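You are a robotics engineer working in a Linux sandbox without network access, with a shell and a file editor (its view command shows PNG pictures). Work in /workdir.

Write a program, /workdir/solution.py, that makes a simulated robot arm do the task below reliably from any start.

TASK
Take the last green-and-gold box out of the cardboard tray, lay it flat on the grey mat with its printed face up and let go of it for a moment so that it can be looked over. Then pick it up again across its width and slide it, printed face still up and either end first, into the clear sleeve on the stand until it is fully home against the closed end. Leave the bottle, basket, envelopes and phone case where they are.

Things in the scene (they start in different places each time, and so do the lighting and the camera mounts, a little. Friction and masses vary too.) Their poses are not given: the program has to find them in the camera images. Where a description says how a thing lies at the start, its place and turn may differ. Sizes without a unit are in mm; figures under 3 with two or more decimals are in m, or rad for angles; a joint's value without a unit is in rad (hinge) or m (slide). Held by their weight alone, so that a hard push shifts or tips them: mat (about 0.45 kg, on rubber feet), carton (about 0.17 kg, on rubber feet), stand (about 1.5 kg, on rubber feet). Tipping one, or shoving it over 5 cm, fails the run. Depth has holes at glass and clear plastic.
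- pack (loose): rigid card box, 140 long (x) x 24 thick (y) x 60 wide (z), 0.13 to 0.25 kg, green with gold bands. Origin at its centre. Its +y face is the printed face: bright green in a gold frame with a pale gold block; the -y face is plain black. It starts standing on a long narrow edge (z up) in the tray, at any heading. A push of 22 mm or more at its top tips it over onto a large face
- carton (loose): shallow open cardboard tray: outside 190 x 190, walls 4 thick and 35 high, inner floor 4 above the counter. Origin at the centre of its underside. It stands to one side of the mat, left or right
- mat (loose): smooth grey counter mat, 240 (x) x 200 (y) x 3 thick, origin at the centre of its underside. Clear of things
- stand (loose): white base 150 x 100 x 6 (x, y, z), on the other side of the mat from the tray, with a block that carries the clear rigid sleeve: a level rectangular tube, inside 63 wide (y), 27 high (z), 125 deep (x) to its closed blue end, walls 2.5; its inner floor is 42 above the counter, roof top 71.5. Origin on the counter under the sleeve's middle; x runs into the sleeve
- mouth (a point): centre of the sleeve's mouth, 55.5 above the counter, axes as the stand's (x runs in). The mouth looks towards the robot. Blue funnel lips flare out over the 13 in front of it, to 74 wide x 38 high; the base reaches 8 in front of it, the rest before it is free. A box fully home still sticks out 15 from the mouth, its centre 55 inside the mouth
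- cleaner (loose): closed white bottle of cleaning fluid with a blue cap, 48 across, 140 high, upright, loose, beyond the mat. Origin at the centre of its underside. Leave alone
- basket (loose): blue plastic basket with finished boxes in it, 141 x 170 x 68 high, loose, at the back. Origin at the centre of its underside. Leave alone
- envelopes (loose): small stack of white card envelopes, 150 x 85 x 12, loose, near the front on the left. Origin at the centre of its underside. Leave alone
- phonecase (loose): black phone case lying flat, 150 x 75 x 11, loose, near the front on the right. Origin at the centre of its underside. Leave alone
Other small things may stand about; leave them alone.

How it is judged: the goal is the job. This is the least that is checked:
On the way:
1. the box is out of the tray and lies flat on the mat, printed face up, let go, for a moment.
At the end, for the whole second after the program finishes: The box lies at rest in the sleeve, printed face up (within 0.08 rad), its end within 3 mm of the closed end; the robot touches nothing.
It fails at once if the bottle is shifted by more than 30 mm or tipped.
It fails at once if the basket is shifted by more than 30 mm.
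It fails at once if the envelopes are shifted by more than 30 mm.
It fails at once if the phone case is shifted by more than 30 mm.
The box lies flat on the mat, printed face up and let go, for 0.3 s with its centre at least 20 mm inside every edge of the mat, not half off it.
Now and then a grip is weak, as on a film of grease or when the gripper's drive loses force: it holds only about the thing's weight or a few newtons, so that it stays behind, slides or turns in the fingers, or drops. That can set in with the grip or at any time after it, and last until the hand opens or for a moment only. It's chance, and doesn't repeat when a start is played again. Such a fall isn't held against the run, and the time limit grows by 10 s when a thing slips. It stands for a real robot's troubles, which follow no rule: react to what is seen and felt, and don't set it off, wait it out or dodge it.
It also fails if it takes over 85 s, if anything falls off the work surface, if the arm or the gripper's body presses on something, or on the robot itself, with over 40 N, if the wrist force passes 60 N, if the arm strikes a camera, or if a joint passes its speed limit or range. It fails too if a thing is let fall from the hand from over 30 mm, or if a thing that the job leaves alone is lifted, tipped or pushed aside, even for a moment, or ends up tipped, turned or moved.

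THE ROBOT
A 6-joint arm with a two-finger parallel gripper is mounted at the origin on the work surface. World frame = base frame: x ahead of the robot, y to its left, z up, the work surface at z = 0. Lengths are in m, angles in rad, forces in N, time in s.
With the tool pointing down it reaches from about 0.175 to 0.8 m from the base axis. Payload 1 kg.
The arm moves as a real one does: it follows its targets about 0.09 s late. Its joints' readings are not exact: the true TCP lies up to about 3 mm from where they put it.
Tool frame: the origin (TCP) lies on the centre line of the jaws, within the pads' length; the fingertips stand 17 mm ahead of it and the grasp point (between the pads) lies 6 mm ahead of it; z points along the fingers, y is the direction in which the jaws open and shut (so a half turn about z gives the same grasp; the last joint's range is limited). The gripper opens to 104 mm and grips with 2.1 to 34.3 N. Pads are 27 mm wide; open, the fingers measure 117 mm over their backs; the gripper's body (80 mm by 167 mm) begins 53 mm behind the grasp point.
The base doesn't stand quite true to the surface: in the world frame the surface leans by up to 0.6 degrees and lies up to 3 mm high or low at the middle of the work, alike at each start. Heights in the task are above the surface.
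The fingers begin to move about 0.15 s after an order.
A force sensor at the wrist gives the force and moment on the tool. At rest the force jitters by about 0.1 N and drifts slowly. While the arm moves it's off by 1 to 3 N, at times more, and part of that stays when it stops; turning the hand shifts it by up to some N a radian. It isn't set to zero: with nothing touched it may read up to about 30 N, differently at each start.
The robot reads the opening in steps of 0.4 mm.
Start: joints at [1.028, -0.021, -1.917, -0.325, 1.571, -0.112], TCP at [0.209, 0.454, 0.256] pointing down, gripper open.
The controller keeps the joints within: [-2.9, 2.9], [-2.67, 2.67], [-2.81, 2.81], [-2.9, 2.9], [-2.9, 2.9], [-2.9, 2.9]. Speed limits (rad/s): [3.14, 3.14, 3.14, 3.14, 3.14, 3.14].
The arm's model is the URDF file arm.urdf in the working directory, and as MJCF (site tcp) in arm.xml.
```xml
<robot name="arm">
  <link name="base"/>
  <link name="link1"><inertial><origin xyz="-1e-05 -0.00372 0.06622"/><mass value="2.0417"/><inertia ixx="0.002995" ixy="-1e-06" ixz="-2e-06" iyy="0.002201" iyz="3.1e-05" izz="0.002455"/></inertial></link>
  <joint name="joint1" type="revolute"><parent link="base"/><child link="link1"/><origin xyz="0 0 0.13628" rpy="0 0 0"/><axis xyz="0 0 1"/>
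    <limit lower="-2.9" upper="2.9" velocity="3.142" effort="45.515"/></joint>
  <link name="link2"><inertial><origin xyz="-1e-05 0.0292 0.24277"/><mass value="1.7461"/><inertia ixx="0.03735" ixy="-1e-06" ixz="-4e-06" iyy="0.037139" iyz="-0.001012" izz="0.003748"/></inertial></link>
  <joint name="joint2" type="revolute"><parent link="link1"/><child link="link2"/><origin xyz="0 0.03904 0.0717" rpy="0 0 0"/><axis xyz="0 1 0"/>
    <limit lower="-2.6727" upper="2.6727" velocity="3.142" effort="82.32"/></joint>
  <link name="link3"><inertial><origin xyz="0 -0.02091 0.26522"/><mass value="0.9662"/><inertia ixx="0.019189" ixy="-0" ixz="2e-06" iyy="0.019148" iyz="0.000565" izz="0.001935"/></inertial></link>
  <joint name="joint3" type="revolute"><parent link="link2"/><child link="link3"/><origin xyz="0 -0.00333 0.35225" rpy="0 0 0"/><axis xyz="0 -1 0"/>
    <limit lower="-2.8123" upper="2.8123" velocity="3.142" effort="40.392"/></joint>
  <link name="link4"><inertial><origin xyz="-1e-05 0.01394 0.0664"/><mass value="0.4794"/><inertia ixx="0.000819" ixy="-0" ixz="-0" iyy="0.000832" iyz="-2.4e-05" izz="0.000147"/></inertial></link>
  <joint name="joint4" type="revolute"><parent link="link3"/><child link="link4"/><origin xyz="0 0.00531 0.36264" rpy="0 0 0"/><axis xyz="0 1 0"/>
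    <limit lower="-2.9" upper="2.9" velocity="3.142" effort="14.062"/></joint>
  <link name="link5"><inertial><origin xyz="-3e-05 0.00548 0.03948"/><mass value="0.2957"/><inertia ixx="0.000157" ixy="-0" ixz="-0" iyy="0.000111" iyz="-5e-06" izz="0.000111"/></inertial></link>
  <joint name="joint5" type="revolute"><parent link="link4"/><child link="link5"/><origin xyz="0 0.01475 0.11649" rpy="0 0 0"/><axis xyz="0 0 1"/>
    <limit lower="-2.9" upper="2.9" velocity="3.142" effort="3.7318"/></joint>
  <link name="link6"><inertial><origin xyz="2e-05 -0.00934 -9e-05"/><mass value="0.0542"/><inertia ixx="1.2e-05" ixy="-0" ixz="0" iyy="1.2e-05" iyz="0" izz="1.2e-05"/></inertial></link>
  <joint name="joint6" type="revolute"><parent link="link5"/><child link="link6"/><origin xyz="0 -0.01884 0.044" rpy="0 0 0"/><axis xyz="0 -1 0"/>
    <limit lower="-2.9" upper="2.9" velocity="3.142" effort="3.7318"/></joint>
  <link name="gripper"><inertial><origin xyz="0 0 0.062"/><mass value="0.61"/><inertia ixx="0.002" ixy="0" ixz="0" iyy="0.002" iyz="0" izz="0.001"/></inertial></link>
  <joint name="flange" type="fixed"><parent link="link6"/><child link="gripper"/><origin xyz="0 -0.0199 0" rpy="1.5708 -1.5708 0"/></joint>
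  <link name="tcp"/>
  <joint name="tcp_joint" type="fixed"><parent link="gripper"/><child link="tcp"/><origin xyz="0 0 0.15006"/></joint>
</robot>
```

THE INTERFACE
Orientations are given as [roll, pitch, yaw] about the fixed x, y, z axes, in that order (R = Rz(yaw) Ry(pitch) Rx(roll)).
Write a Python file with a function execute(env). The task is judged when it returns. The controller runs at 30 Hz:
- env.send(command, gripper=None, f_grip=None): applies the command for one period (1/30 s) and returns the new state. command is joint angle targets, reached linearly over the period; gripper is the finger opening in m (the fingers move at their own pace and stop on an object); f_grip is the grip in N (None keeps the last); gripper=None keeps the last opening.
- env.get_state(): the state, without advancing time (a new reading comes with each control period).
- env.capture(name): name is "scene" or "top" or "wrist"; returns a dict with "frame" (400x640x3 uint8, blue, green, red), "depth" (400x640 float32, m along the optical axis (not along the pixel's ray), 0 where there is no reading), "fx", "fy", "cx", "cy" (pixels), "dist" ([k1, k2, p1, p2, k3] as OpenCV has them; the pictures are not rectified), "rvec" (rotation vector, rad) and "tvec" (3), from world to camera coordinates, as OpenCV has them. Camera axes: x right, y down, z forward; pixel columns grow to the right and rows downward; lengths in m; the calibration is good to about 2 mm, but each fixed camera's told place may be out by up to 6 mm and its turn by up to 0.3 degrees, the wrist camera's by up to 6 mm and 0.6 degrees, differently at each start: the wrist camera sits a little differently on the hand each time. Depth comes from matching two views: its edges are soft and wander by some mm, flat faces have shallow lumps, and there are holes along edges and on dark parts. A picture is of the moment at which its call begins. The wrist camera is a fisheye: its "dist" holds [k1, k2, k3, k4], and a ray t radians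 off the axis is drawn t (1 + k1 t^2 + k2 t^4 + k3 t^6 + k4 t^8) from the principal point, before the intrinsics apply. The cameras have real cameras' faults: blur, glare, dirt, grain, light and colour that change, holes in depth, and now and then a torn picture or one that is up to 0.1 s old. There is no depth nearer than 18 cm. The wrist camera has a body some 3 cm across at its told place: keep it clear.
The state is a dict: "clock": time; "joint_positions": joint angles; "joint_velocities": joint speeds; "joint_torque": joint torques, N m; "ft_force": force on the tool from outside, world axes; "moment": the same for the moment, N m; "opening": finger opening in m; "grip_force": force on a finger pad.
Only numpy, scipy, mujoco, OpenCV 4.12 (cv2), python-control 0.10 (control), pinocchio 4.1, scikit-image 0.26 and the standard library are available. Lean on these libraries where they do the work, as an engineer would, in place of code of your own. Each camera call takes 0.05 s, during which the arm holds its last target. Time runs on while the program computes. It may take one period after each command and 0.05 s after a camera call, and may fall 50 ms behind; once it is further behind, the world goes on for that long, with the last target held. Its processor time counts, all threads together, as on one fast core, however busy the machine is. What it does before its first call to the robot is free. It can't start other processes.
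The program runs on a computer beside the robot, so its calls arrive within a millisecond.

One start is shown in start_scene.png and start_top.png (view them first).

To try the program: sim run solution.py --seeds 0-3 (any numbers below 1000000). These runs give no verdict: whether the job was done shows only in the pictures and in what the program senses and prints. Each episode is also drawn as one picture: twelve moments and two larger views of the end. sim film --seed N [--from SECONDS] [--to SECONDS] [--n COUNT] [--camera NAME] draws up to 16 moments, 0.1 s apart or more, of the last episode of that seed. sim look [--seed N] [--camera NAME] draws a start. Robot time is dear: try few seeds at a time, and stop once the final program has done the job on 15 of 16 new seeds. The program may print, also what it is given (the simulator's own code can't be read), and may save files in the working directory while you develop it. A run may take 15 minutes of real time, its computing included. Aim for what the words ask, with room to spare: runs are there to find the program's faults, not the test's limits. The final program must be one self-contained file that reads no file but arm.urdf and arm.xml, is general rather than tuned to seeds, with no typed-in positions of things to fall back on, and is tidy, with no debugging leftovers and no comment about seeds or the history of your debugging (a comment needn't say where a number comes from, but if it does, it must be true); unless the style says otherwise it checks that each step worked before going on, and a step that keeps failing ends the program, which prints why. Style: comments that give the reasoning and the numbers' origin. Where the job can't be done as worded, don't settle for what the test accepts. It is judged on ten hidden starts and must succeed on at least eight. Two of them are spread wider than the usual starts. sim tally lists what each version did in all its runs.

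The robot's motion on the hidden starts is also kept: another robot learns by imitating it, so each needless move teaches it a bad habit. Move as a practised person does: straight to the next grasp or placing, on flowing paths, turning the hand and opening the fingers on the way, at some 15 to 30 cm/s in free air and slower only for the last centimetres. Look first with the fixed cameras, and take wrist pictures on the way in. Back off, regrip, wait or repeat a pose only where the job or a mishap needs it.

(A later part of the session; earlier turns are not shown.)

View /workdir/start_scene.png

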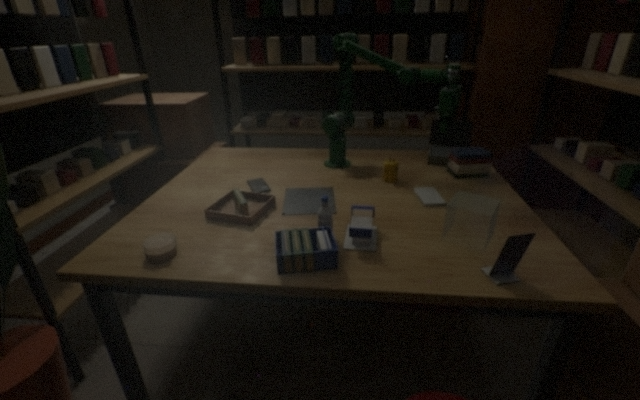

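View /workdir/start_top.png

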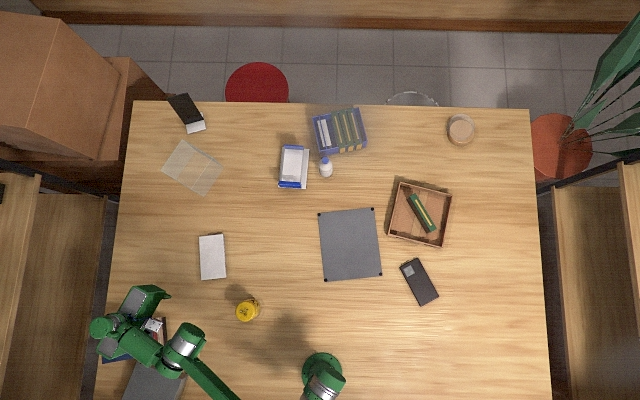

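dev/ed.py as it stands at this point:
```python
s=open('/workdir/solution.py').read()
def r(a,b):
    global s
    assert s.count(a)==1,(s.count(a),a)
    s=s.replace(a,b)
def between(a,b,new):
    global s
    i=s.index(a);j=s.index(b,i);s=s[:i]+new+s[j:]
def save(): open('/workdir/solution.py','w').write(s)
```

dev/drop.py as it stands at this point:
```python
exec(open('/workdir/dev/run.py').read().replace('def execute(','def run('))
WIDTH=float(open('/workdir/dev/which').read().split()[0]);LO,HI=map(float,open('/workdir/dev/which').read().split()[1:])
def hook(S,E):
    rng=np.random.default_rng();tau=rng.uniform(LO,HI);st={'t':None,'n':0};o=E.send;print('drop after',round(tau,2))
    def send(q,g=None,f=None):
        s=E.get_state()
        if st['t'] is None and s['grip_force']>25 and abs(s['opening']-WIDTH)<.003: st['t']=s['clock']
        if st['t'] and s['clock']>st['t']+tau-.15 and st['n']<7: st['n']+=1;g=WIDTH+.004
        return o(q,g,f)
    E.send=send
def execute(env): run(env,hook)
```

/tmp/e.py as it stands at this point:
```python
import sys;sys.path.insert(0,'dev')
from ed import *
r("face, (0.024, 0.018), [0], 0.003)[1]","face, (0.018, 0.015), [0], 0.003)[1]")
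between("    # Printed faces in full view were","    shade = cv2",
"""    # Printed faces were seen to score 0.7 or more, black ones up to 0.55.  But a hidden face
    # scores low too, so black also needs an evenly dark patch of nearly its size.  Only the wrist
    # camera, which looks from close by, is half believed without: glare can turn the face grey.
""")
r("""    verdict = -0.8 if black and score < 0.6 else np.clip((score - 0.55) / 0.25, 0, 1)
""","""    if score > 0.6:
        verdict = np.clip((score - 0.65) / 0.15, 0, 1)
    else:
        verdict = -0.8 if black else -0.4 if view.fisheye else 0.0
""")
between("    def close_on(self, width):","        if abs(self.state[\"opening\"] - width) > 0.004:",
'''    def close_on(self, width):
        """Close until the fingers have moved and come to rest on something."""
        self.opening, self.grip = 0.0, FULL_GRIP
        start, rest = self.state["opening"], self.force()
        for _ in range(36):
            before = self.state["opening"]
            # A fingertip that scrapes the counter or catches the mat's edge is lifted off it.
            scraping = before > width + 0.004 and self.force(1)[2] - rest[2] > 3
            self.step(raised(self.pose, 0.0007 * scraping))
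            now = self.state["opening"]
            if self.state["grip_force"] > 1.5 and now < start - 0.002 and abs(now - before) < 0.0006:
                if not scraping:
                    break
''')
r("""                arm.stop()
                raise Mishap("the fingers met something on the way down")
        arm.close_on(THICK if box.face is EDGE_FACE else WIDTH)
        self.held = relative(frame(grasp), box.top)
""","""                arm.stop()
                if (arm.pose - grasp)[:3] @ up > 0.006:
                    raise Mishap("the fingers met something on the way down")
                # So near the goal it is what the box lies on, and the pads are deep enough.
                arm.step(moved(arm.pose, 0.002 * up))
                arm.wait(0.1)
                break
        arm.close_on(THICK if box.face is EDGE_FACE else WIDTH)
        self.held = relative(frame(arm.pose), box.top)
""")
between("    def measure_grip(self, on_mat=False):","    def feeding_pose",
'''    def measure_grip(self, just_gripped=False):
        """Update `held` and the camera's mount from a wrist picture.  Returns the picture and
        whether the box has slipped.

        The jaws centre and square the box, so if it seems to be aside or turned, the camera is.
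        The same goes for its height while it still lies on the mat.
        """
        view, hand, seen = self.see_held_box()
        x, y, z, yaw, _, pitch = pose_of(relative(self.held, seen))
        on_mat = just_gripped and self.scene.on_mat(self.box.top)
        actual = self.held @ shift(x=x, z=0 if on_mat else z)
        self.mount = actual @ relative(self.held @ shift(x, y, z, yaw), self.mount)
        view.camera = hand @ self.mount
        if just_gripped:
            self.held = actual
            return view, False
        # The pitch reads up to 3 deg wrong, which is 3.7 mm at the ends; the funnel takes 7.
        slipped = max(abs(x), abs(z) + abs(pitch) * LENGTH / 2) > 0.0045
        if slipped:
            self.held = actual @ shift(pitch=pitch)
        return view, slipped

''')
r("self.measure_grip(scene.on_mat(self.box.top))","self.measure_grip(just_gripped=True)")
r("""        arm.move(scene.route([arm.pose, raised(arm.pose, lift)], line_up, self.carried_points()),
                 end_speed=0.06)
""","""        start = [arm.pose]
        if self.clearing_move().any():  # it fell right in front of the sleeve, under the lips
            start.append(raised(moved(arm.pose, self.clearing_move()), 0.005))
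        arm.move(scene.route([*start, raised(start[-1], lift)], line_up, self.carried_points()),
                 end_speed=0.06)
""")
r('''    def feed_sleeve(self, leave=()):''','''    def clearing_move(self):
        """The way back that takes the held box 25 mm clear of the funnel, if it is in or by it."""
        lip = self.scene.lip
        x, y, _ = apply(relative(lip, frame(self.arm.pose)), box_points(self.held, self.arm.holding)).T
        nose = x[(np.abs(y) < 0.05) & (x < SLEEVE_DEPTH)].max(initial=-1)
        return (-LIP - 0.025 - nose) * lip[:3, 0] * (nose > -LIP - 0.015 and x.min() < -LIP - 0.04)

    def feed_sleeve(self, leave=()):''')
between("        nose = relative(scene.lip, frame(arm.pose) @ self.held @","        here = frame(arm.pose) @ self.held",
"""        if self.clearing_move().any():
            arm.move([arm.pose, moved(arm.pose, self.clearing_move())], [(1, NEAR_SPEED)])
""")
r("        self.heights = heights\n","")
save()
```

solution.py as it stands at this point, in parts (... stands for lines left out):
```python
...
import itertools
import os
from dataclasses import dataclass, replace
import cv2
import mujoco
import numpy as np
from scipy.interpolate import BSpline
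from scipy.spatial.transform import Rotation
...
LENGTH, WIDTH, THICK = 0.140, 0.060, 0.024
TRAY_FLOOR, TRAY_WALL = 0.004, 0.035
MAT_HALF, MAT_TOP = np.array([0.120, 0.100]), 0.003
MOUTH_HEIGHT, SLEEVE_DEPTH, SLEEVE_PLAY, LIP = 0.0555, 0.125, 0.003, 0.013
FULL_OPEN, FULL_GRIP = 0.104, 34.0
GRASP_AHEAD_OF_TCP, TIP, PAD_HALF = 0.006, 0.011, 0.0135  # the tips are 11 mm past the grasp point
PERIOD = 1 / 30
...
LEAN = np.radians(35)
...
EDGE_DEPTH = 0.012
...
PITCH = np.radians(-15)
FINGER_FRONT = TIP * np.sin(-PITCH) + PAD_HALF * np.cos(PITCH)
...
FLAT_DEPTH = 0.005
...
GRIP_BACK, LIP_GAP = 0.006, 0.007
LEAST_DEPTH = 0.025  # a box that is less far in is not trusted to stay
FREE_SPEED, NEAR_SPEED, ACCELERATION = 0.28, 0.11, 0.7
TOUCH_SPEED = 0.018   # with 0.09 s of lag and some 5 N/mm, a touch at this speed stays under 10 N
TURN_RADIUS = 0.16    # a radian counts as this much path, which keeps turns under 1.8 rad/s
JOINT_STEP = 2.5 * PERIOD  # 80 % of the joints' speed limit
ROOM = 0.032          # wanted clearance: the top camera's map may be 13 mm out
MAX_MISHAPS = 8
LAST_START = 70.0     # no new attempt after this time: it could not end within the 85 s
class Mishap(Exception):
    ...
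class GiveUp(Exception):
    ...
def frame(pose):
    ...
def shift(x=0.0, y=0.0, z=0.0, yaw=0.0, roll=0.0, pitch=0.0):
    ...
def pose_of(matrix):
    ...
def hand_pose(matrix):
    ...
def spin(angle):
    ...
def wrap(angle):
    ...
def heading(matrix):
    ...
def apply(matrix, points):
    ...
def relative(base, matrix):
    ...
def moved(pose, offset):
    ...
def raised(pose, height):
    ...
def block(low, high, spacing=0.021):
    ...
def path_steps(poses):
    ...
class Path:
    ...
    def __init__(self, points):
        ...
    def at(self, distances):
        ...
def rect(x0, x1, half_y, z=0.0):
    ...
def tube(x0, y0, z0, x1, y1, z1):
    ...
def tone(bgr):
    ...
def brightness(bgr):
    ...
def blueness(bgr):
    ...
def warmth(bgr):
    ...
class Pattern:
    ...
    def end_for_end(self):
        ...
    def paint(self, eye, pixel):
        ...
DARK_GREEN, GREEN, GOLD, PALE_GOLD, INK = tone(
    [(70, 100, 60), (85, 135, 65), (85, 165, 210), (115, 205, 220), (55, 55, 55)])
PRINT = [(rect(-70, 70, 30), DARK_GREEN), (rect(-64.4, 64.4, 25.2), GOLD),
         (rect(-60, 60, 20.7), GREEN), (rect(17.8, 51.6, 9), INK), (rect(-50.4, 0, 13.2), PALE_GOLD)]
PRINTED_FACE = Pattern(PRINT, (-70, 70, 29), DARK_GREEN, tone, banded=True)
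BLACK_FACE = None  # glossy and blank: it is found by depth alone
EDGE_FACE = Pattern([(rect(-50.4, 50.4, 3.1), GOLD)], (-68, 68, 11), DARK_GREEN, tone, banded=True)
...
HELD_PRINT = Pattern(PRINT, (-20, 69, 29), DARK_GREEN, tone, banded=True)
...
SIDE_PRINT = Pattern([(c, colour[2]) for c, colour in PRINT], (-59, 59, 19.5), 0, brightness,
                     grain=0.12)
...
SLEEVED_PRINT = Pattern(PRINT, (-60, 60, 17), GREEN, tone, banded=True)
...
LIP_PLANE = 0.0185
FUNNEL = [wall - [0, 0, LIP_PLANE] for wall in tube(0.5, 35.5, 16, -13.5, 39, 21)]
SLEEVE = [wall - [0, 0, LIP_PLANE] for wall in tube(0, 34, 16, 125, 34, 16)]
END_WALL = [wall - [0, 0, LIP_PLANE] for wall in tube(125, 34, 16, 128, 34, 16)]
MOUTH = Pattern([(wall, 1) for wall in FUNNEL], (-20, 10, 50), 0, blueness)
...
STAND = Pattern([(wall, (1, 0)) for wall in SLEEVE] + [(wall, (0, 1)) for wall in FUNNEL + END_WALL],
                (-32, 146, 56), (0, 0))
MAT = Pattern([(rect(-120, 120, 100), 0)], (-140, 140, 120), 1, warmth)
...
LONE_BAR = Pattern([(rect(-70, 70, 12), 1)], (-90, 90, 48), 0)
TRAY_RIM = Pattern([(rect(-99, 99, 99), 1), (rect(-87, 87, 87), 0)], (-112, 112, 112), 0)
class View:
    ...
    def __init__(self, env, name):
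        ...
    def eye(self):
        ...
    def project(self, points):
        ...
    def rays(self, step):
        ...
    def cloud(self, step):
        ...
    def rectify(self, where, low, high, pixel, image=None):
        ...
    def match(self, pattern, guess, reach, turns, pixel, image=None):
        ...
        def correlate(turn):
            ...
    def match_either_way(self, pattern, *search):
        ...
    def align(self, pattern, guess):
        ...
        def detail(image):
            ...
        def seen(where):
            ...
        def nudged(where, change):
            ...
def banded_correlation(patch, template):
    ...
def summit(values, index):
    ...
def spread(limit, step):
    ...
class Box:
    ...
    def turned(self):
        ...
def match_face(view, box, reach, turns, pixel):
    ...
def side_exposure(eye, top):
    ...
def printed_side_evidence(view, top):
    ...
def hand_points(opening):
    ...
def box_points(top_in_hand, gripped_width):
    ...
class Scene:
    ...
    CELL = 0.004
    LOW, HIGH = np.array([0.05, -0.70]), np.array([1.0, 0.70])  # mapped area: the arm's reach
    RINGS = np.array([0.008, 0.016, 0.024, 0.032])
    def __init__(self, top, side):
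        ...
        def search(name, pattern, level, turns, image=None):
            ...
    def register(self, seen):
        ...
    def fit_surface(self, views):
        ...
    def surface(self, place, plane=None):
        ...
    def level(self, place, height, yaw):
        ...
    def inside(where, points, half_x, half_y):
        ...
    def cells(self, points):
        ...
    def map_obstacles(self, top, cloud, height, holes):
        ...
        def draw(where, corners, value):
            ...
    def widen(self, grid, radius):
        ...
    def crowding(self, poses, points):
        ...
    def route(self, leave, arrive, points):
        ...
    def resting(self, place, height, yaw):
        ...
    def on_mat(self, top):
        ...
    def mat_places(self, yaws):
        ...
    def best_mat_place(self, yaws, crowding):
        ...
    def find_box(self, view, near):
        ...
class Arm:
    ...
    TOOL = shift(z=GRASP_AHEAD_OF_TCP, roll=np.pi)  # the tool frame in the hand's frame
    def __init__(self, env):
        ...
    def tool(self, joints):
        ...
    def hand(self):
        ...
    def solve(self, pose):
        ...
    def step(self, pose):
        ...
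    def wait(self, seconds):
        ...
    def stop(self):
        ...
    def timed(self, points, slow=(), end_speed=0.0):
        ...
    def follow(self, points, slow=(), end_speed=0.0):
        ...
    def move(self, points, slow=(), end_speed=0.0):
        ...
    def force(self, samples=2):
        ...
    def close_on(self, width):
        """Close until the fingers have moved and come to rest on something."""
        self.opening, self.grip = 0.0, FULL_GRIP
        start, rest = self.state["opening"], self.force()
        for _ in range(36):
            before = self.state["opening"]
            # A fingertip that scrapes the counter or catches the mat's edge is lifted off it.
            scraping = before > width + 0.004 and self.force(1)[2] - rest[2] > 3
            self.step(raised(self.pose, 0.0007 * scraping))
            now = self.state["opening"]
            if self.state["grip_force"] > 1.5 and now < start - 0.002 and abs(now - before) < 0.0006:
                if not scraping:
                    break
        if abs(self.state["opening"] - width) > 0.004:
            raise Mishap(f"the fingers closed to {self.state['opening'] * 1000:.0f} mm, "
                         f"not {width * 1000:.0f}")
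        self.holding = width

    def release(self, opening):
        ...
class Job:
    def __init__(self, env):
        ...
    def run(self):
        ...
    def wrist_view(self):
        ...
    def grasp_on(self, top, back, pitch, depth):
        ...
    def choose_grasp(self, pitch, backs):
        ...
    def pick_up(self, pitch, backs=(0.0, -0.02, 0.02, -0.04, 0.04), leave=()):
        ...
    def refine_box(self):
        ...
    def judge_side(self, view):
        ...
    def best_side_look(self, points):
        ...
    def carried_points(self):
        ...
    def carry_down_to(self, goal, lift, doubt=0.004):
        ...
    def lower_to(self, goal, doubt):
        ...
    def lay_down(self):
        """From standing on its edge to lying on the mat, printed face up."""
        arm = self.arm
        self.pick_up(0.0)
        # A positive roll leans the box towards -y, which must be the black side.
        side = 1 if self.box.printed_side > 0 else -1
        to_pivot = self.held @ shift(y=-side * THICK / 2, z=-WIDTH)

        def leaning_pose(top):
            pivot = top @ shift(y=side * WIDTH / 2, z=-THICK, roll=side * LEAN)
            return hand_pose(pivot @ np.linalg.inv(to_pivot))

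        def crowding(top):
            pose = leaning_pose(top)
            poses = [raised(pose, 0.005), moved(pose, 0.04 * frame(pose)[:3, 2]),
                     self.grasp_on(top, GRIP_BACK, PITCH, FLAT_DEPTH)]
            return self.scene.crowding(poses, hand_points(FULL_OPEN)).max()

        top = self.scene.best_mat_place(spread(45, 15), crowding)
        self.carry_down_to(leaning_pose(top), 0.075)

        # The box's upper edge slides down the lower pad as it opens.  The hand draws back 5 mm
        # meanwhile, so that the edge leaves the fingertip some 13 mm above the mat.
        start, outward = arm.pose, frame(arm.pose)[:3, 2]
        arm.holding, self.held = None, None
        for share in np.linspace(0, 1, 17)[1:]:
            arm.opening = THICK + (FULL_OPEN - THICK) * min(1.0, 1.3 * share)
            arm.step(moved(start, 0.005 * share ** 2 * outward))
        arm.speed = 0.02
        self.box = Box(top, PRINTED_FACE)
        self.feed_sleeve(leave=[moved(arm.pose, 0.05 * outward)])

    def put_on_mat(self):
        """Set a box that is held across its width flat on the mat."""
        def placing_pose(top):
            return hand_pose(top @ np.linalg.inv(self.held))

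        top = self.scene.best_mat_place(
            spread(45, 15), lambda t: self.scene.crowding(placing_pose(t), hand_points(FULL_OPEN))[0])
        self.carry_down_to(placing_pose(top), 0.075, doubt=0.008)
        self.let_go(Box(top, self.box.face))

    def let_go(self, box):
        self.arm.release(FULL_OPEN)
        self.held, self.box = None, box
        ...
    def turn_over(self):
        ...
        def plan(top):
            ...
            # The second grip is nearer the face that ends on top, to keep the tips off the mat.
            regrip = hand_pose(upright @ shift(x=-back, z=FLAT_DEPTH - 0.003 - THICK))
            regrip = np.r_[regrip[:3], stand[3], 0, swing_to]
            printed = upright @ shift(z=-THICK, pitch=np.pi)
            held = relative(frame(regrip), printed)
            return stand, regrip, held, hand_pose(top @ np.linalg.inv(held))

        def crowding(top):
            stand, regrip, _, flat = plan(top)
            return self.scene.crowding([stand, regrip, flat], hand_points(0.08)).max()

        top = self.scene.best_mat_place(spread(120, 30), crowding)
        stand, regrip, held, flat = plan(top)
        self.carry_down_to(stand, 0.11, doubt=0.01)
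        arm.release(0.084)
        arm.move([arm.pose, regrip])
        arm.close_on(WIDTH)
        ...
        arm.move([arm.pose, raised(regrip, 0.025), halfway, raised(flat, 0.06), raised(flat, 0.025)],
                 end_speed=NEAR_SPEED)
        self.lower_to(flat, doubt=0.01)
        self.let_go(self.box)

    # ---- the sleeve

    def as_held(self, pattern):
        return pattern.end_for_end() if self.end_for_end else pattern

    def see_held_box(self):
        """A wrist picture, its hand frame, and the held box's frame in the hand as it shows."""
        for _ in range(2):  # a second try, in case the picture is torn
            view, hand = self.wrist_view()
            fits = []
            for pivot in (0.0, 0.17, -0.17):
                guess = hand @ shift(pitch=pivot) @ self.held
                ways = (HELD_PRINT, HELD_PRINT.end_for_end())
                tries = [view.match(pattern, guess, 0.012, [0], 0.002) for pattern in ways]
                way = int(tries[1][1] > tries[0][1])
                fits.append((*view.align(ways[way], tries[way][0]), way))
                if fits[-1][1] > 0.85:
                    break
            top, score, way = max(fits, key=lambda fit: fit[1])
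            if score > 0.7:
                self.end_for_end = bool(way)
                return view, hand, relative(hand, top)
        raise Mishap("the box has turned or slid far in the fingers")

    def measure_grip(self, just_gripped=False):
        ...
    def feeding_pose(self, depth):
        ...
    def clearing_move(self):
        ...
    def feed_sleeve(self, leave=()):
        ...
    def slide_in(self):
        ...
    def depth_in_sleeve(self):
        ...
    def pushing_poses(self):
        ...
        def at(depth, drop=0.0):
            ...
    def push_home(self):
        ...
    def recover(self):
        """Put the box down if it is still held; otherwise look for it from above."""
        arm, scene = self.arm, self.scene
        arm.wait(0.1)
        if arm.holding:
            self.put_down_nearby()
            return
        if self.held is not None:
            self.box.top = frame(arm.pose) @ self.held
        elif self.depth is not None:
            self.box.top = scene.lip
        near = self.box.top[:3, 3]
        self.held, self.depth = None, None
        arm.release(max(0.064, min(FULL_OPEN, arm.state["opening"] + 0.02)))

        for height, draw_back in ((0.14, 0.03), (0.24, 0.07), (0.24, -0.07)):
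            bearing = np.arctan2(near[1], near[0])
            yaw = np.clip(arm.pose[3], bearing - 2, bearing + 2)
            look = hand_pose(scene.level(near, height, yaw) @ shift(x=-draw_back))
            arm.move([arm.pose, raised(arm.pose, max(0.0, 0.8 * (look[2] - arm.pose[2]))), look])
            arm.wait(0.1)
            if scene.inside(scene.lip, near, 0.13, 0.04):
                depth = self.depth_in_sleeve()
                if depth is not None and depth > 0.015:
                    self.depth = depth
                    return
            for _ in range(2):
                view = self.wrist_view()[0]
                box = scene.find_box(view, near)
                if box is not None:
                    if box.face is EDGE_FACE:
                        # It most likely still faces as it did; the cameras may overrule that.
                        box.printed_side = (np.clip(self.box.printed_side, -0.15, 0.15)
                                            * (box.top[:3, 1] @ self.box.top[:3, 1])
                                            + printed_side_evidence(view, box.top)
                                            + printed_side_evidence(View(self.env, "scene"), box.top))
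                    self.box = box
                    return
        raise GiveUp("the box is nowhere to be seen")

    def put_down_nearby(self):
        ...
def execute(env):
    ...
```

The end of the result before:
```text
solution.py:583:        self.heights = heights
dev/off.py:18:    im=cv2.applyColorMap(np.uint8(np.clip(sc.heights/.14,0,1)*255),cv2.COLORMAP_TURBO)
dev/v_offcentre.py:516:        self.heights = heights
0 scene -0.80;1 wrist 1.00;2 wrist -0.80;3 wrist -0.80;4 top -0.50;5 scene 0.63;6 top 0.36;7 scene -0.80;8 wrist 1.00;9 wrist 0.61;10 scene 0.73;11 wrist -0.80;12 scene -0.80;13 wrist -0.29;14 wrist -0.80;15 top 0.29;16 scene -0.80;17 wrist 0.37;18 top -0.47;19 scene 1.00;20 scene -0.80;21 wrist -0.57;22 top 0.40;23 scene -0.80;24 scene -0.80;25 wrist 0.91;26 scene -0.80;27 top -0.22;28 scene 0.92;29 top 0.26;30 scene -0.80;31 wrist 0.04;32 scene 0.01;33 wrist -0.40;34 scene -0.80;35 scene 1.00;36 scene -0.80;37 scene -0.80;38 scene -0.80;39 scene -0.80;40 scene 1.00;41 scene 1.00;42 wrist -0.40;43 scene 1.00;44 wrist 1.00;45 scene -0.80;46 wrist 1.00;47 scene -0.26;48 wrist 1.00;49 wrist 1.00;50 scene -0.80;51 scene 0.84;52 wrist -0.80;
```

```bash
cd /workdir; cat > /tmp/c.py <<'E'
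import pickle,glob,numpy as np
o=[]
for f in sorted(glob.glob('dev/data/r_*')):
    L=pickle.load(open(f,'rb'))['s'];g=np.array([x[1] for x in L]);F=np.array([x[3]['ft_force'] for x in L]);op=np.array([x[3]['opening'] for x in L])
    for i in np.where((g[1:]==0)&(g[:-1]>0.05))[0][:3]:
        r=F[i-1:i+1,2].mean();j=i+1
        while j<len(L)-1 and j<i+25 and L[j][3]['grip_force']<1.5:j+=1
        o.append((F[i+1:j+1,2]-r).max())
print(np.sort(o).round(1))
E
python3 /tmp/c.py
```

```text
[-1.  -0.3 -0.2 -0.2 -0.1 -0.1 -0.1 -0.1 -0.  -0.  -0.  -0.   0.   0.
  0.1  0.1  0.1  0.1  0.2  0.2  0.2  0.2  0.2  0.2  0.2  0.2  0.2  0.3
  0.3  0.4  0.4  0.4  0.4  0.4  0.4  0.5  0.5  0.5  0.5  0.5  0.6  0.6
  0.6  0.6  0.7  0.7  0.7  0.7  0.7  0.8  0.9  0.9  1.   1.   1.   1.2
  1.3  1.3  1.3  1.3  1.7  1.7  1.7  1.8  1.8  1.8  1.8  1.9  1.9  2.
  2.2  2.4  2.5  2.6  2.6  2.7  2.8  2.9  3.   3.2  3.3  3.3  4.   4.3
  4.5  5.9  6.4  6.5  6.7  6.9]
```

```bash
cd /workdir; cat > /tmp/e.py <<'E'
import sys;sys.path.insert(0,'dev')
from ed import *
between("    def close_on(self, width):","        if abs(self.state[\"opening\"] - width) > 0.004:",
'''    def close_on(self, width):
        """Close until the fingers have moved and come to rest on something."""
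        self.opening, self.grip = 0.0, FULL_GRIP
        start, rest, ceiling = self.state["opening"], self.force(), self.pose[2] + MAT_TOP
        for _ in range(36):
            before = self.state["opening"]
            # A fingertip that scrapes the counter or catches the mat's edge is lifted off it.
            scraping = (before > width + 0.004 and self.state["grip_force"] > 1.5
                        and self.force(1)[2] - rest[2] > 1.5 and self.pose[2] < ceiling)
            self.step(raised(self.pose, 0.0007 * scraping))
            now = self.state["opening"]
            at_rest = now < start - 0.002 and abs(now - before) < 0.0006
            if at_rest and self.state["grip_force"] > 1.5 and not scraping:
                break
''')
save()
E
python3 /tmp/e.py; echo "0.06 0.5 2.3" > dev/which; sim run dev/drop.py --seeds 25,27,28 2>&1 | grep -v "0.00 [lpj]\|depth_in_sleeve$\|align\|  #\|route\|slide_in$"
```

```text
seed 25: ran (24.07 s, 0.18 s of it while the program computed)
  peaks (forces smoothed over 0.04 s; joint_speed as a share of its limit): {'wrist_N': 12.65, 'joint_speed': 0.52}
  printed:
    drop after 2.2
    11.8 s: the box slid back in the fingers instead of into the sleeve
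    The box is home in the sleeve.
    grip dips at []
    r_628322111
     0.00   judge_side -> None side 0.8 z 0.0
     6.28 lower_to
     6.72   lower_to -> None side 0.8 z 1.4
     7.25 feed_sleeve
     7.25 pick_up
     9.17    held [ 0.4  3.6  2.5  0.2  0.0 -0.6]
    10.22    held [ 0.0 -0.0  0.1  0.0  0.0 -0.3]
    11.67   slide_in -> True side 0.0 z 0.0
    11.77   depth_in_sleeve -> 0.019128813982009926 side 0.0 z 0.0
    11.77 recover
    11.92 put_down_nearby
    13.52 lower_to
    14.62   lower_to -> None side 0.0 z 7.8
       found PRINTED_FACE [463.2  92.8  24.8   6.6   0.0   0.0] side 0.0 depth None
    15.15 feed_sleeve
    15.15 pick_up
    16.53    held [ 0.2  0.0  0.5  0.1 -0.0 -0.5]
    17.58    held [ 0.0 -0.0 -0.2  0.0  0.0 -0.4]
    18.97   slide_in -> True side 0.0 z 0.0
    19.07   depth_in_sleeve -> 0.04059688547253604 side 0.0 z 0.0
    19.32 push_home
    22.15   depth_in_sleeve -> 0.12607633517682548 side 0.0 z 0.0
seed 27: ran (22.98 s, 0.17 s of it while the program computed)
  peaks (forces smoothed over 0.04 s; joint_speed as a share of its limit): {'wrist_N': 11.77, 'joint_speed': 0.48}
  printed:
    drop after 2.24
    11.1 s: the box slid back in the fingers instead of into the sleeve
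    The box is home in the sleeve.
    grip dips at []
    r_627613115
     0.00   judge_side -> None side -1.10095989117376 z 0.0
     5.57 lower_to
     6.03   lower_to -> None side -1.10095989117376 z 0.9
     6.57 feed_sleeve
     6.57 pick_up
     8.48    held [ 0.3 -3.7  0.8  0.2 -0.0 -0.2]
     9.57    held [-0.0  0.0 -0.2 -0.0 -0.0 -0.4]
    10.95   slide_in -> True side 0.0 z 0.0
    11.05   depth_in_sleeve -> 0.02340667328238486 side 0.0 z 0.0
    11.05 recover
    11.20 put_down_nearby
    12.67 lower_to
    13.77   lower_to -> None side 0.0 z 7.4
       found PRINTED_FACE [469.9 -87.6  23.4  -6.8   0.0   0.0] side 0.0 depth None
    14.30 feed_sleeve
    14.30 pick_up
    15.68    held [ 0.1 -0.0  0.2 -0.0 -0.0 -0.2]
    16.63    held [-0.0 -0.0 -0.1 -0.0  0.0 -0.5]
    17.98   slide_in -> True side 0.0 z 0.0
    18.08   depth_in_sleeve -> 0.03762840175628659 side 0.0 z 0.0
    18.33 push_home
    21.07   depth_in_sleeve -> 0.12484817178547386 side 0.0 z 0.0
seed 28: ran (20.68 s, 0.17 s of it while the program computed)
  peaks (forces smoothed over 0.04 s; joint_speed as a share of its limit): {'wrist_N': 11.09, 'joint_speed': 0.64}
  printed:
    drop after 0.9
    10.1 s: the box slipped out of the fingers
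    The box is home in the sleeve.
    grip dips at []
    r_626449006
     0.00   judge_side -> None side 0.010824441909789892 z 0.0
     2.15 judge_side
     2.15   judge_side -> None side -0.38917555809021015 z 0.0
     5.85 lower_to
     6.42   lower_to -> None side -0.38917555809021015 z -0.1
     6.95 feed_sleeve
     6.95 pick_up
     8.87    held [-0.2  2.4 -0.6 -0.1 -0.0 -0.3]
    10.08 recover
    11.32   depth_in_sleeve -> None side 0.0 z 0.0
       found PRINTED_FACE [ 406.9  181.5   25.0 -172.3    0.0    0.0] side 0.0 depth None
    11.32 feed_sleeve
    11.32 pick_up
    13.25    held [-0.4  0.4  0.5  0.3 -0.0 -0.4]
    14.37    held [-0.0 -0.0  0.0 -0.0 -0.0 -0.5]
    15.82   slide_in -> True side -0.0 z 0.0
    15.92   depth_in_sleeve -> 0.03705161201953891 side -0.0 z 0.0
    16.17 push_home
    18.77   depth_in_sleeve -> 0.12510946324467656 side -0.0 z 0.0
seed 25 drawn, picture: /workdir/pics/film_51_25.png
seed 27 drawn, picture: /workdir/pics/film_51_27.png
seed 28 drawn, picture: /workdir/pics/film_51_28.png
3 run
```

```bash
cd /workdir; echo "0.06 1.1 1.7" > dev/which; sim run dev/drop.py --seeds 25,27,30 2>&1 | grep -v "0.00 [lpj]\|depth_in_sleeve$\|align\|  #\|route\|slide_in$"
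```

```text
seed 25: ran (21.37 s, 0.18 s of it while the program computed)
  peaks (forces smoothed over 0.04 s; joint_speed as a share of its limit): {'wrist_N': 11.76, 'joint_speed': 0.57}
  printed:
    drop after 1.42
    10.9 s: the box slipped out of the fingers
    The box is home in the sleeve.
    grip dips at []
    r_660324746
     0.00   judge_side -> None side 0.8 z 0.0
     6.28 lower_to
     6.72   lower_to -> None side 0.8 z 1.4
     7.25 feed_sleeve
     7.25 pick_up
     9.17    held [ 0.4  3.6  2.5  0.2  0.0 -0.6]
    10.22    held [ 0.0 -0.0  0.1  0.0  0.0 -0.3]
    10.90 recover
    12.13   depth_in_sleeve -> None side 0.0 z 0.0
       found PRINTED_FACE [ 523.6  212.2   22.6 -166.4    0.0    0.0] side 0.0 depth None
    12.13 feed_sleeve
    12.13 pick_up
    13.93    held [ 0.5  0.4  2.9  0.2 -0.0  0.4]
    14.92    held [ 0.0  0.0 -0.0 -0.0  0.0  0.5]
    16.30   slide_in -> True side -0.0 z 0.0
    16.40   depth_in_sleeve -> 0.04043080526590352 side -0.0 z 0.0
    16.65 push_home
    19.45   depth_in_sleeve -> 0.12618730673193929 side -0.0 z 0.0
seed 27: ran (20.81 s, 0.19 s of it while the program computed)
  peaks (forces smoothed over 0.04 s; joint_speed as a share of its limit): {'wrist_N': 15.69, 'joint_speed': 0.55}
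  printed:
    drop after 1.1
    10.5 s: the box slipped out of the fingers
    The box is home in the sleeve.
    grip dips at [3.9 3.9]
    r_666176062
     0.00   judge_side -> None side -1.10095989117376 z 0.0
     5.59 lower_to
     6.59   lower_to -> None side -1.10095989117376 z 9.5
     7.12 feed_sleeve
     7.12 pick_up
     9.01    held [ 0.5 -3.7  0.7  0.2 -0.0 -0.3]
    10.06    held [-0.0 -0.0 -0.1 -0.0 -0.0 -0.5]
    10.47 recover
    11.71   depth_in_sleeve -> None side 0.0 z 0.0
       found PRINTED_FACE [ 493.2 -186.3   19.7  179.5    0.0    0.0] side 0.0 depth None
    11.71 feed_sleeve
    11.71 pick_up
    13.54    held [ 0.6 -0.3  2.4  0.4 -0.0 -1.6]
    14.53    held [ 0.1 -0.0 -0.1 -0.1  0.0 -1.4]
    15.91   slide_in -> True side -0.0 z 0.0
    16.01   depth_in_sleeve -> 0.03692040585726499 side -0.0 z 0.0
    16.26 push_home
    18.89   depth_in_sleeve -> 0.12492875618487592 side -0.0 z 0.0
seed 30: ran (21.97 s, 0.23 s of it while the program computed)
  peaks (forces smoothed over 0.04 s; joint_speed as a share of its limit): {'wrist_N': 8.55, 'joint_speed': 0.6}
  printed:
    drop after 1.4
    11.5 s: the box has turned or slid far in the fingers
    11.7 s: the box slipped out of the fingers
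    The box is home in the sleeve.
    grip dips at []
    r_661113770
     0.00   judge_side -> None side -0.8 z 0.0
     6.98 lower_to
     7.52   lower_to -> None side -0.8 z 0.4
     8.05 feed_sleeve
     8.05 pick_up
     9.97    held [-0.3 -0.5 -1.4  0.1  0.0  0.2]
    11.52 recover
    11.70 recover
    12.90   depth_in_sleeve -> None side 0.0 z 0.0
       found PRINTED_FACE [393.4 326.1  38.2 169.2  -0.8   0.1] side 0.0 depth None
    12.90 feed_sleeve
    12.90 pick_up
    14.60    held [-0.2  0.1 -0.7  0.4  0.0  1.0]
    15.45    held [ 0.1 -0.0  0.0  0.2  0.0  1.4]
    16.87   slide_in -> True side -0.0 z 0.0
    16.97   depth_in_sleeve -> 0.039184692516922984 side -0.0 z 0.0
    17.22 push_home
    20.05   depth_in_sleeve -> 0.12533218190073966 side -0.0 z 0.0
seed 25 drawn, picture: /workdir/pics/film_54_25.png
seed 27 drawn, picture: /workdir/pics/film_54_27.png
seed 30 drawn, picture: /workdir/pics/film_54_30.png
3 run
```

View /workdir/pics/film_54_30.png

```bash
cd /workdir; python3 -m pyflakes solution.py 2>&1 | head; awk 'length>104{print FILENAME":"FNR": "length}' solution.py; python3 - <<'E'
import re,ast
s=open('solution.py').read();t=ast.parse(s)
names=set()
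for n in ast.walk(t):
    if isinstance(n,(ast.FunctionDef,ast.ClassDef)):names.add(n.name)
    if isinstance(n,ast.Name) and isinstance(n.ctx,ast.Store):names.add(n.id)
    if isinstance(n,ast.Attribute) and isinstance(n.ctx,ast.Store):names.add(n.attr)
print([n for n in names if len(re.findall(r'\b'+n+r'\b',s))<2])
E
sed -n 325,345p solution.py
```

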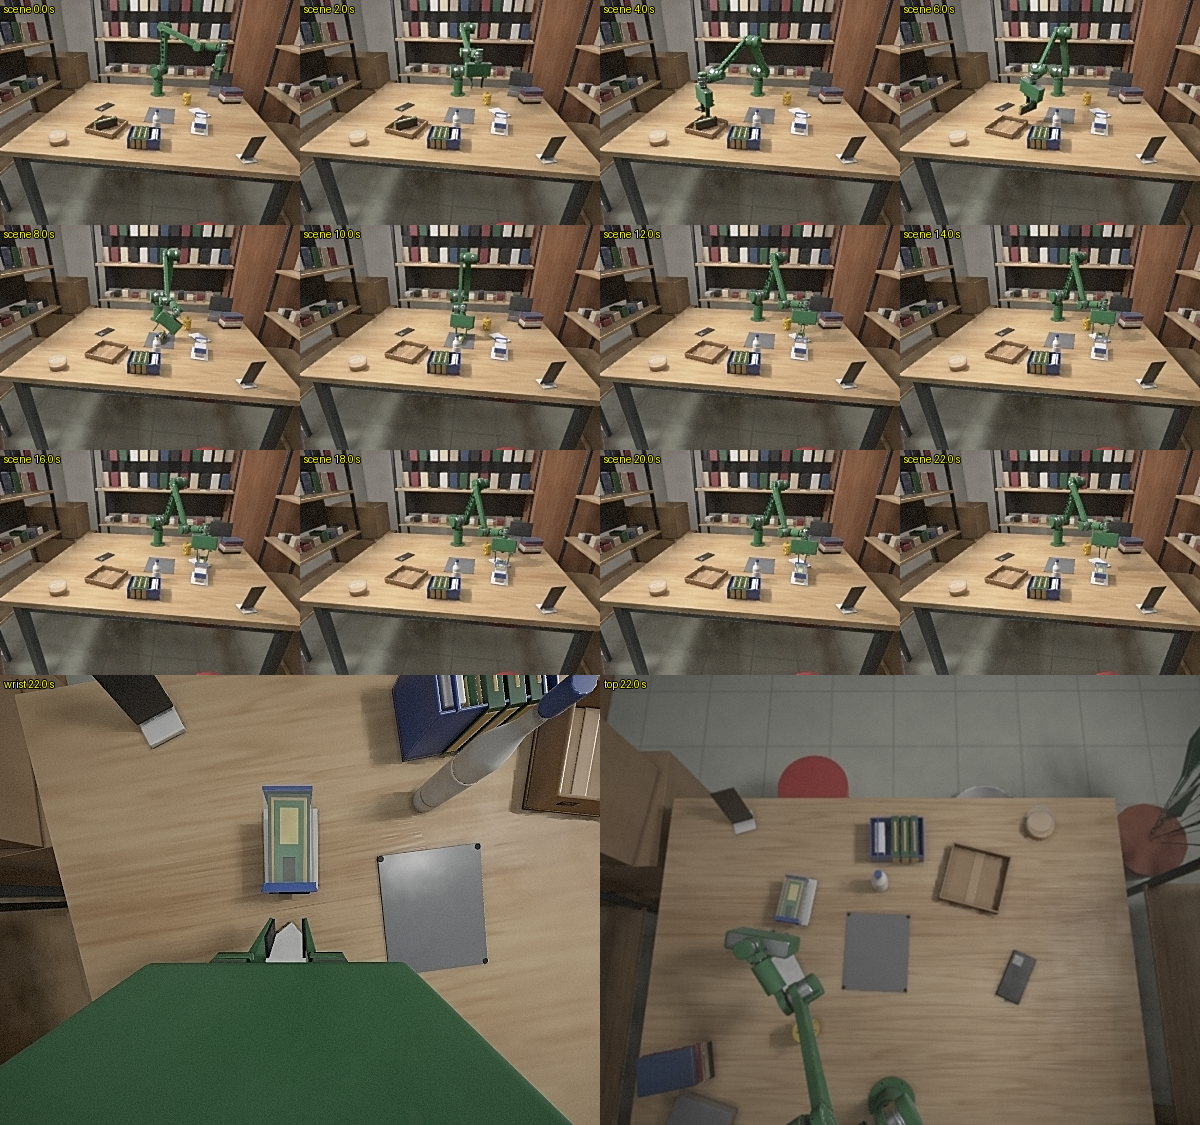

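```text
solution.py:516: 105
solution.py:559: 105
solution.py:572: 111
solution.py:684: 105
solution.py:749: 105
solution.py:760: 107
solution.py:924: 109
solution.py:1353: 109
['execute']

        def correlate(turn):
            to_plane = np.c_[spin(turn), (spin(turn) @ corner - low) / pixel]
            patch = cv2.warpAffine(plane, to_plane, tuple(size),
                                   flags=cv2.INTER_LINEAR | cv2.WARP_INVERSE_MAP)
            patch[::2, ::2] += pattern.grain
            scores = (banded_correlation(patch, template) if pattern.banded else
                      cv2.matchTemplate(patch, template, cv2.TM_CCOEFF_NORMED))
            row, column = np.unravel_index(scores.argmax(), scores.shape)
            (dx, gain_x), (dy, gain_y) = summit(scores[row], column), summit(scores[:, column], row)
            place = (np.array([column + dx, row + dy]) - margin) * pixel
            return scores[row, column] + gain_x + gain_y, place

        results = [correlate(turn) for turn in turns]
        scores = np.array([score for score, _ in results])
        best = scores.argmax()
        turn = np.interp(best + summit(scores, best)[0], np.arange(len(turns)), turns)
        score, place = results[best] if turn == turns[best] else correlate(turn)
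        return guess @ shift(yaw=turn) @ shift(*place), float(score)

    def match_either_way(self, pattern, *search):
```

```bash
cd /workdir; awk 'length>100{print FNR": "$0}' solution.py
```

```text
225:          (rect(-60, 60, 20.7), GREEN), (rect(17.8, 51.6, 9), INK), (rect(-50.4, 0, 13.2), PALE_GOLD)]
244: STAND = Pattern([(wall, (1, 0)) for wall in SLEEVE] + [(wall, (0, 1)) for wall in FUNNEL + END_WALL],
432:     """Up to +1 if the standing box's print faces +y, to -1 if it faces -y, 0 if it can't be told."""
441:     shade = cv2.blur(brightness(view.rectify(face, (-0.081, -0.036), (0.081, 0.036), 0.003)), (5, 5))
516:             self.mat, self.tray, self.lip = (shift(*offset) @ f for f in (self.mat, self.tray, self.lip))
559:         height = height + np.nan_to_num(self.surface(cloud) - self.surface(cloud, self.top_camera_plane))
572:         dark = (colour.mean(2) < 0.8 * np.median(colour)) & (warmth(colour) < np.median(warmth(colour)) - 0.25)
608:         forearm = wrist[:, None] - np.linspace(0.04, 0.18, 6)[:, None] * link[:, None] - [0, 0, 0.045]
676:         usable = (np.linalg.norm(cloud[..., :2] - near[:2], axis=-1) < 0.35) & (cloud[..., 0] > 0.15)
684:         chosen = ((height > 0.017) & (height < 0.15) & (warmth(colour) < np.median(warmth(colour)) - 0.2)
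749:         return np.r_[np.c_[self.data.site_xmat[0].reshape(3, 3), self.data.site_xpos[0]], [[0, 0, 0, 1]]]
760:             error = np.r_[goal[:3, 3] - now[:3, 3], cv2.Rodrigues(goal[:3, :3] @ now[:3, :3].T)[0].ravel()]
766:         if np.abs(error).max() > 0.005 or (np.abs(joints) > self.model.jnt_range[:, 1] - 0.03).any():
924:                     + 0.1 * abs(grasp[3] - heading(self.scene.lip)) + 0.02 * abs(grasp[3] - self.arm.pose[3])
925:                     + 5 * abs(b - backs[0]) + 20 * (depths[0] - depth) + 5 * (openings[0] - opening))
1081:             spread(45, 15), lambda t: self.scene.crowding(placing_pose(t), hand_points(FULL_OPEN))[0])
1121:         arm.move([arm.pose, raised(regrip, 0.025), halfway, raised(flat, 0.06), raised(flat, 0.025)],
1180:         x, y, _ = apply(relative(lip, frame(self.arm.pose)), box_points(self.held, self.arm.holding)).T
1257:             top, score = view.match(self.as_held(SLEEVED_PRINT), half_in, (0.075, 0.003), [0], 0.001)
1340:                                             + printed_side_evidence(View(self.env, "scene"), box.top))
1353:             top = scene.resting(here[:3, 3] + share * (scene.mat[:3, 3] - here[:3, 3]), THICK, heading(here))
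```

```bash
cd /workdir; cat > /tmp/e.py <<'E'
import sys;sys.path.insert(0,'dev')
from ed import *
r("""(rect(17.8, 51.6, 9), INK), (rect(-50.4""","""(rect(17.8, 51.6, 9), INK),
         (rect(-50.4""")
r("""STAND = Pattern([(wall, (1, 0)) for wall in SLEEVE] + [(wall, (0, 1)) for wall in FUNNEL + END_WALL],
                (-32, 146, 56), (0, 0))""","""STAND = Pattern([(wall, (1, 0)) for wall in SLEEVE]
                + [(wall, (0, 1)) for wall in FUNNEL + END_WALL], (-32, 146, 56), (0, 0))""")
r("to -1 if it faces -y, 0 if it can't be told.","to -1 if it faces -y, 0 if unclear.")
r("""    shade = cv2.blur(brightness(view.rectify(face, (-0.081, -0.036), (0.081, 0.036), 0.003)), (5, 5))
""","""    picture = view.rectify(face, (-0.081, -0.036), (0.081, 0.036), 0.003)
    shade = cv2.blur(brightness(picture), (5, 5))
""")
r("""(shift(*offset) @ f for f in (self.mat, self.tray, self.lip))""","""shift(*offset) @ [self.mat, self.tray, self.lip]""")
r("""        height = height + np.nan_to_num(self.surface(cloud) - self.surface(cloud, self.top_camera_plane))
""","""        error = self.surface(cloud, self.top_camera_plane) - self.surface(cloud)
        height = height - np.nan_to_num(error)
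""")
r("""        dark = (colour.mean(2) < 0.8 * np.median(colour)) & (warmth(colour) < np.median(warmth(colour)) - 0.25)
""","""        dark = ((colour.mean(2) < 0.8 * np.median(colour))
                & (warmth(colour) < np.median(warmth(colour)) - 0.25))
""")
r("""        forearm = wrist[:, None] - np.linspace(0.04, 0.18, 6)[:, None] * link[:, None] - [0, 0, 0.045]
""","""        behind = np.linspace(0.04, 0.18, 6)[:, None] * link[:, None]
        forearm = wrist[:, None] - behind - [0, 0, 0.045]
""")
r("""        usable = (np.linalg.norm(cloud[..., :2] - near[:2], axis=-1) < 0.35) & (cloud[..., 0] > 0.15)
""","""        distance = np.linalg.norm(cloud[..., :2] - near[:2], axis=-1)
        usable = (distance < 0.35) & (cloud[..., 0] > 0.15)
""")
r("""(height < 0.15) & (warmth(colour)""","""(height < 0.15)
                  & (warmth(colour)""")
r("""        return np.r_[np.c_[self.data.site_xmat[0].reshape(3, 3), self.data.site_xpos[0]], [[0, 0, 0, 1]]]
""","""        tcp = self.data.site("tcp")
        return np.r_[np.c_[tcp.xmat.reshape(3, 3), tcp.xpos], [[0, 0, 0, 1]]]
""")
r("""            error = np.r_[goal[:3, 3] - now[:3, 3], cv2.Rodrigues(goal[:3, :3] @ now[:3, :3].T)[0].ravel()]
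""","""            turn = cv2.Rodrigues(goal[:3, :3] @ now[:3, :3].T)[0].ravel()
            error = np.r_[goal[:3, 3] - now[:3, 3], turn]
""")
r("""        if np.abs(error).max() > 0.005 or (np.abs(joints) > self.model.jnt_range[:, 1] - 0.03).any():
""","""        at_limit = (np.abs(joints) > self.model.jnt_range[:, 1] - 0.03).any()
        if at_limit or np.abs(error).max() > 0.005:
""")
r("""heading(self.scene.lip)) + 0.02 * abs(grasp[3] - self.arm.pose[3])
                    + 5 * abs(b - backs[0]) + 20""","""heading(self.scene.lip))
                    + 0.02 * abs(grasp[3] - self.arm.pose[3]) + 5 * abs(b - backs[0])
                    + 20""")
r("""        top = self.scene.best_mat_place(
            spread(45, 15), lambda t: self.scene.crowding(placing_pose(t), hand_points(FULL_OPEN))[0])
""","""        def crowding(top):
            return self.scene.crowding(placing_pose(top), hand_points(FULL_OPEN))[0]

        top = self.scene.best_mat_place(spread(45, 15), crowding)
""")
r("""        arm.move([arm.pose, raised(regrip, 0.025), halfway, raised(flat, 0.06), raised(flat, 0.025)],
                 end_speed=NEAR_SPEED)""","""        arm.move([arm.pose, raised(regrip, 0.025), halfway, raised(flat, 0.06),
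                  raised(flat, 0.025)], end_speed=NEAR_SPEED)""")
r("""        x, y, _ = apply(relative(lip, frame(self.arm.pose)), box_points(self.held, self.arm.holding)).T
""","""        hand = relative(lip, frame(self.arm.pose))
        x, y, _ = apply(hand, box_points(self.held, self.arm.holding)).T
""")
r("""            top, score = view.match(self.as_held(SLEEVED_PRINT), half_in, (0.075, 0.003), [0], 0.001)
""","""            pattern = SLEEVED_PRINT.end_for_end() if self.end_for_end else SLEEVED_PRINT
            top, score = view.match(pattern, half_in, (0.075, 0.003), [0], 0.001)
""")
between("    def as_held(self","    def see_held_box","")
r("""                        box.printed_side = (np.clip(self.box.printed_side, -0.15, 0.15)
                                            * (box.top[:3, 1] @ self.box.top[:3, 1])
                                            + printed_side_evidence(view, box.top)
                                            + printed_side_evidence(View(self.env, "scene"), box.top))
""","""                        box.printed_side = (np.clip(self.box.printed_side, -0.15, 0.15)
                                            * (box.top[:3, 1] @ self.box.top[:3, 1]))
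                        for seen in (view, View(self.env, "scene")):
                            box.printed_side += printed_side_evidence(seen, box.top)
""")
r("""            top = scene.resting(here[:3, 3] + share * (scene.mat[:3, 3] - here[:3, 3]), THICK, heading(here))
""","""            place = here[:3, 3] + share * (scene.mat[:3, 3] - here[:3, 3])
            top = scene.resting(place, THICK, heading(here))
""")
save()
E
python3 /tmp/e.py; awk 'length>100{print FNR": "$0}' solution.py; grep -n "as_held" solution.py; grep -n site arm.xml; sim run solution.py --seeds 100-103
```

```text
24:                  <site name="tcp" pos="0 0 0.15006"/>
seed 100: ran (16.94 s, 0.19 s of it while the program computed)
  peaks (forces smoothed over 0.04 s; joint_speed as a share of its limit): {'wrist_N': 13.77, 'joint_speed': 0.53}
  printed:
    The box is home in the sleeve.
seed 101: ran (16.57 s, 0.22 s of it while the program computed)
  peaks (forces smoothed over 0.04 s; joint_speed as a share of its limit): {'wrist_N': 11.01, 'joint_speed': 0.63}
  printed:
    The box is home in the sleeve.
seed 102: ran (17.37 s, 0.23 s of it while the program computed)
  peaks (forces smoothed over 0.04 s; joint_speed as a share of its limit): {'wrist_N': 10.48, 'joint_speed': 0.51}
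  printed:
    The box is home in the sleeve.
seed 103: ran (16.66 s, 0.21 s of it while the program computed)
  peaks (forces smoothed over 0.04 s; joint_speed as a share of its limit): {'wrist_N': 10.2, 'joint_speed': 0.54}
  printed:
    The box is home in the sleeve.
seed 100 drawn, picture: /workdir/pics/film_58_100.png
seed 101 drawn, picture: /workdir/pics/film_58_101.png
seed 102 drawn, picture: /workdir/pics/film_58_102.png
seed 103 drawn, picture: /workdir/pics/film_58_103.png
4 run
```

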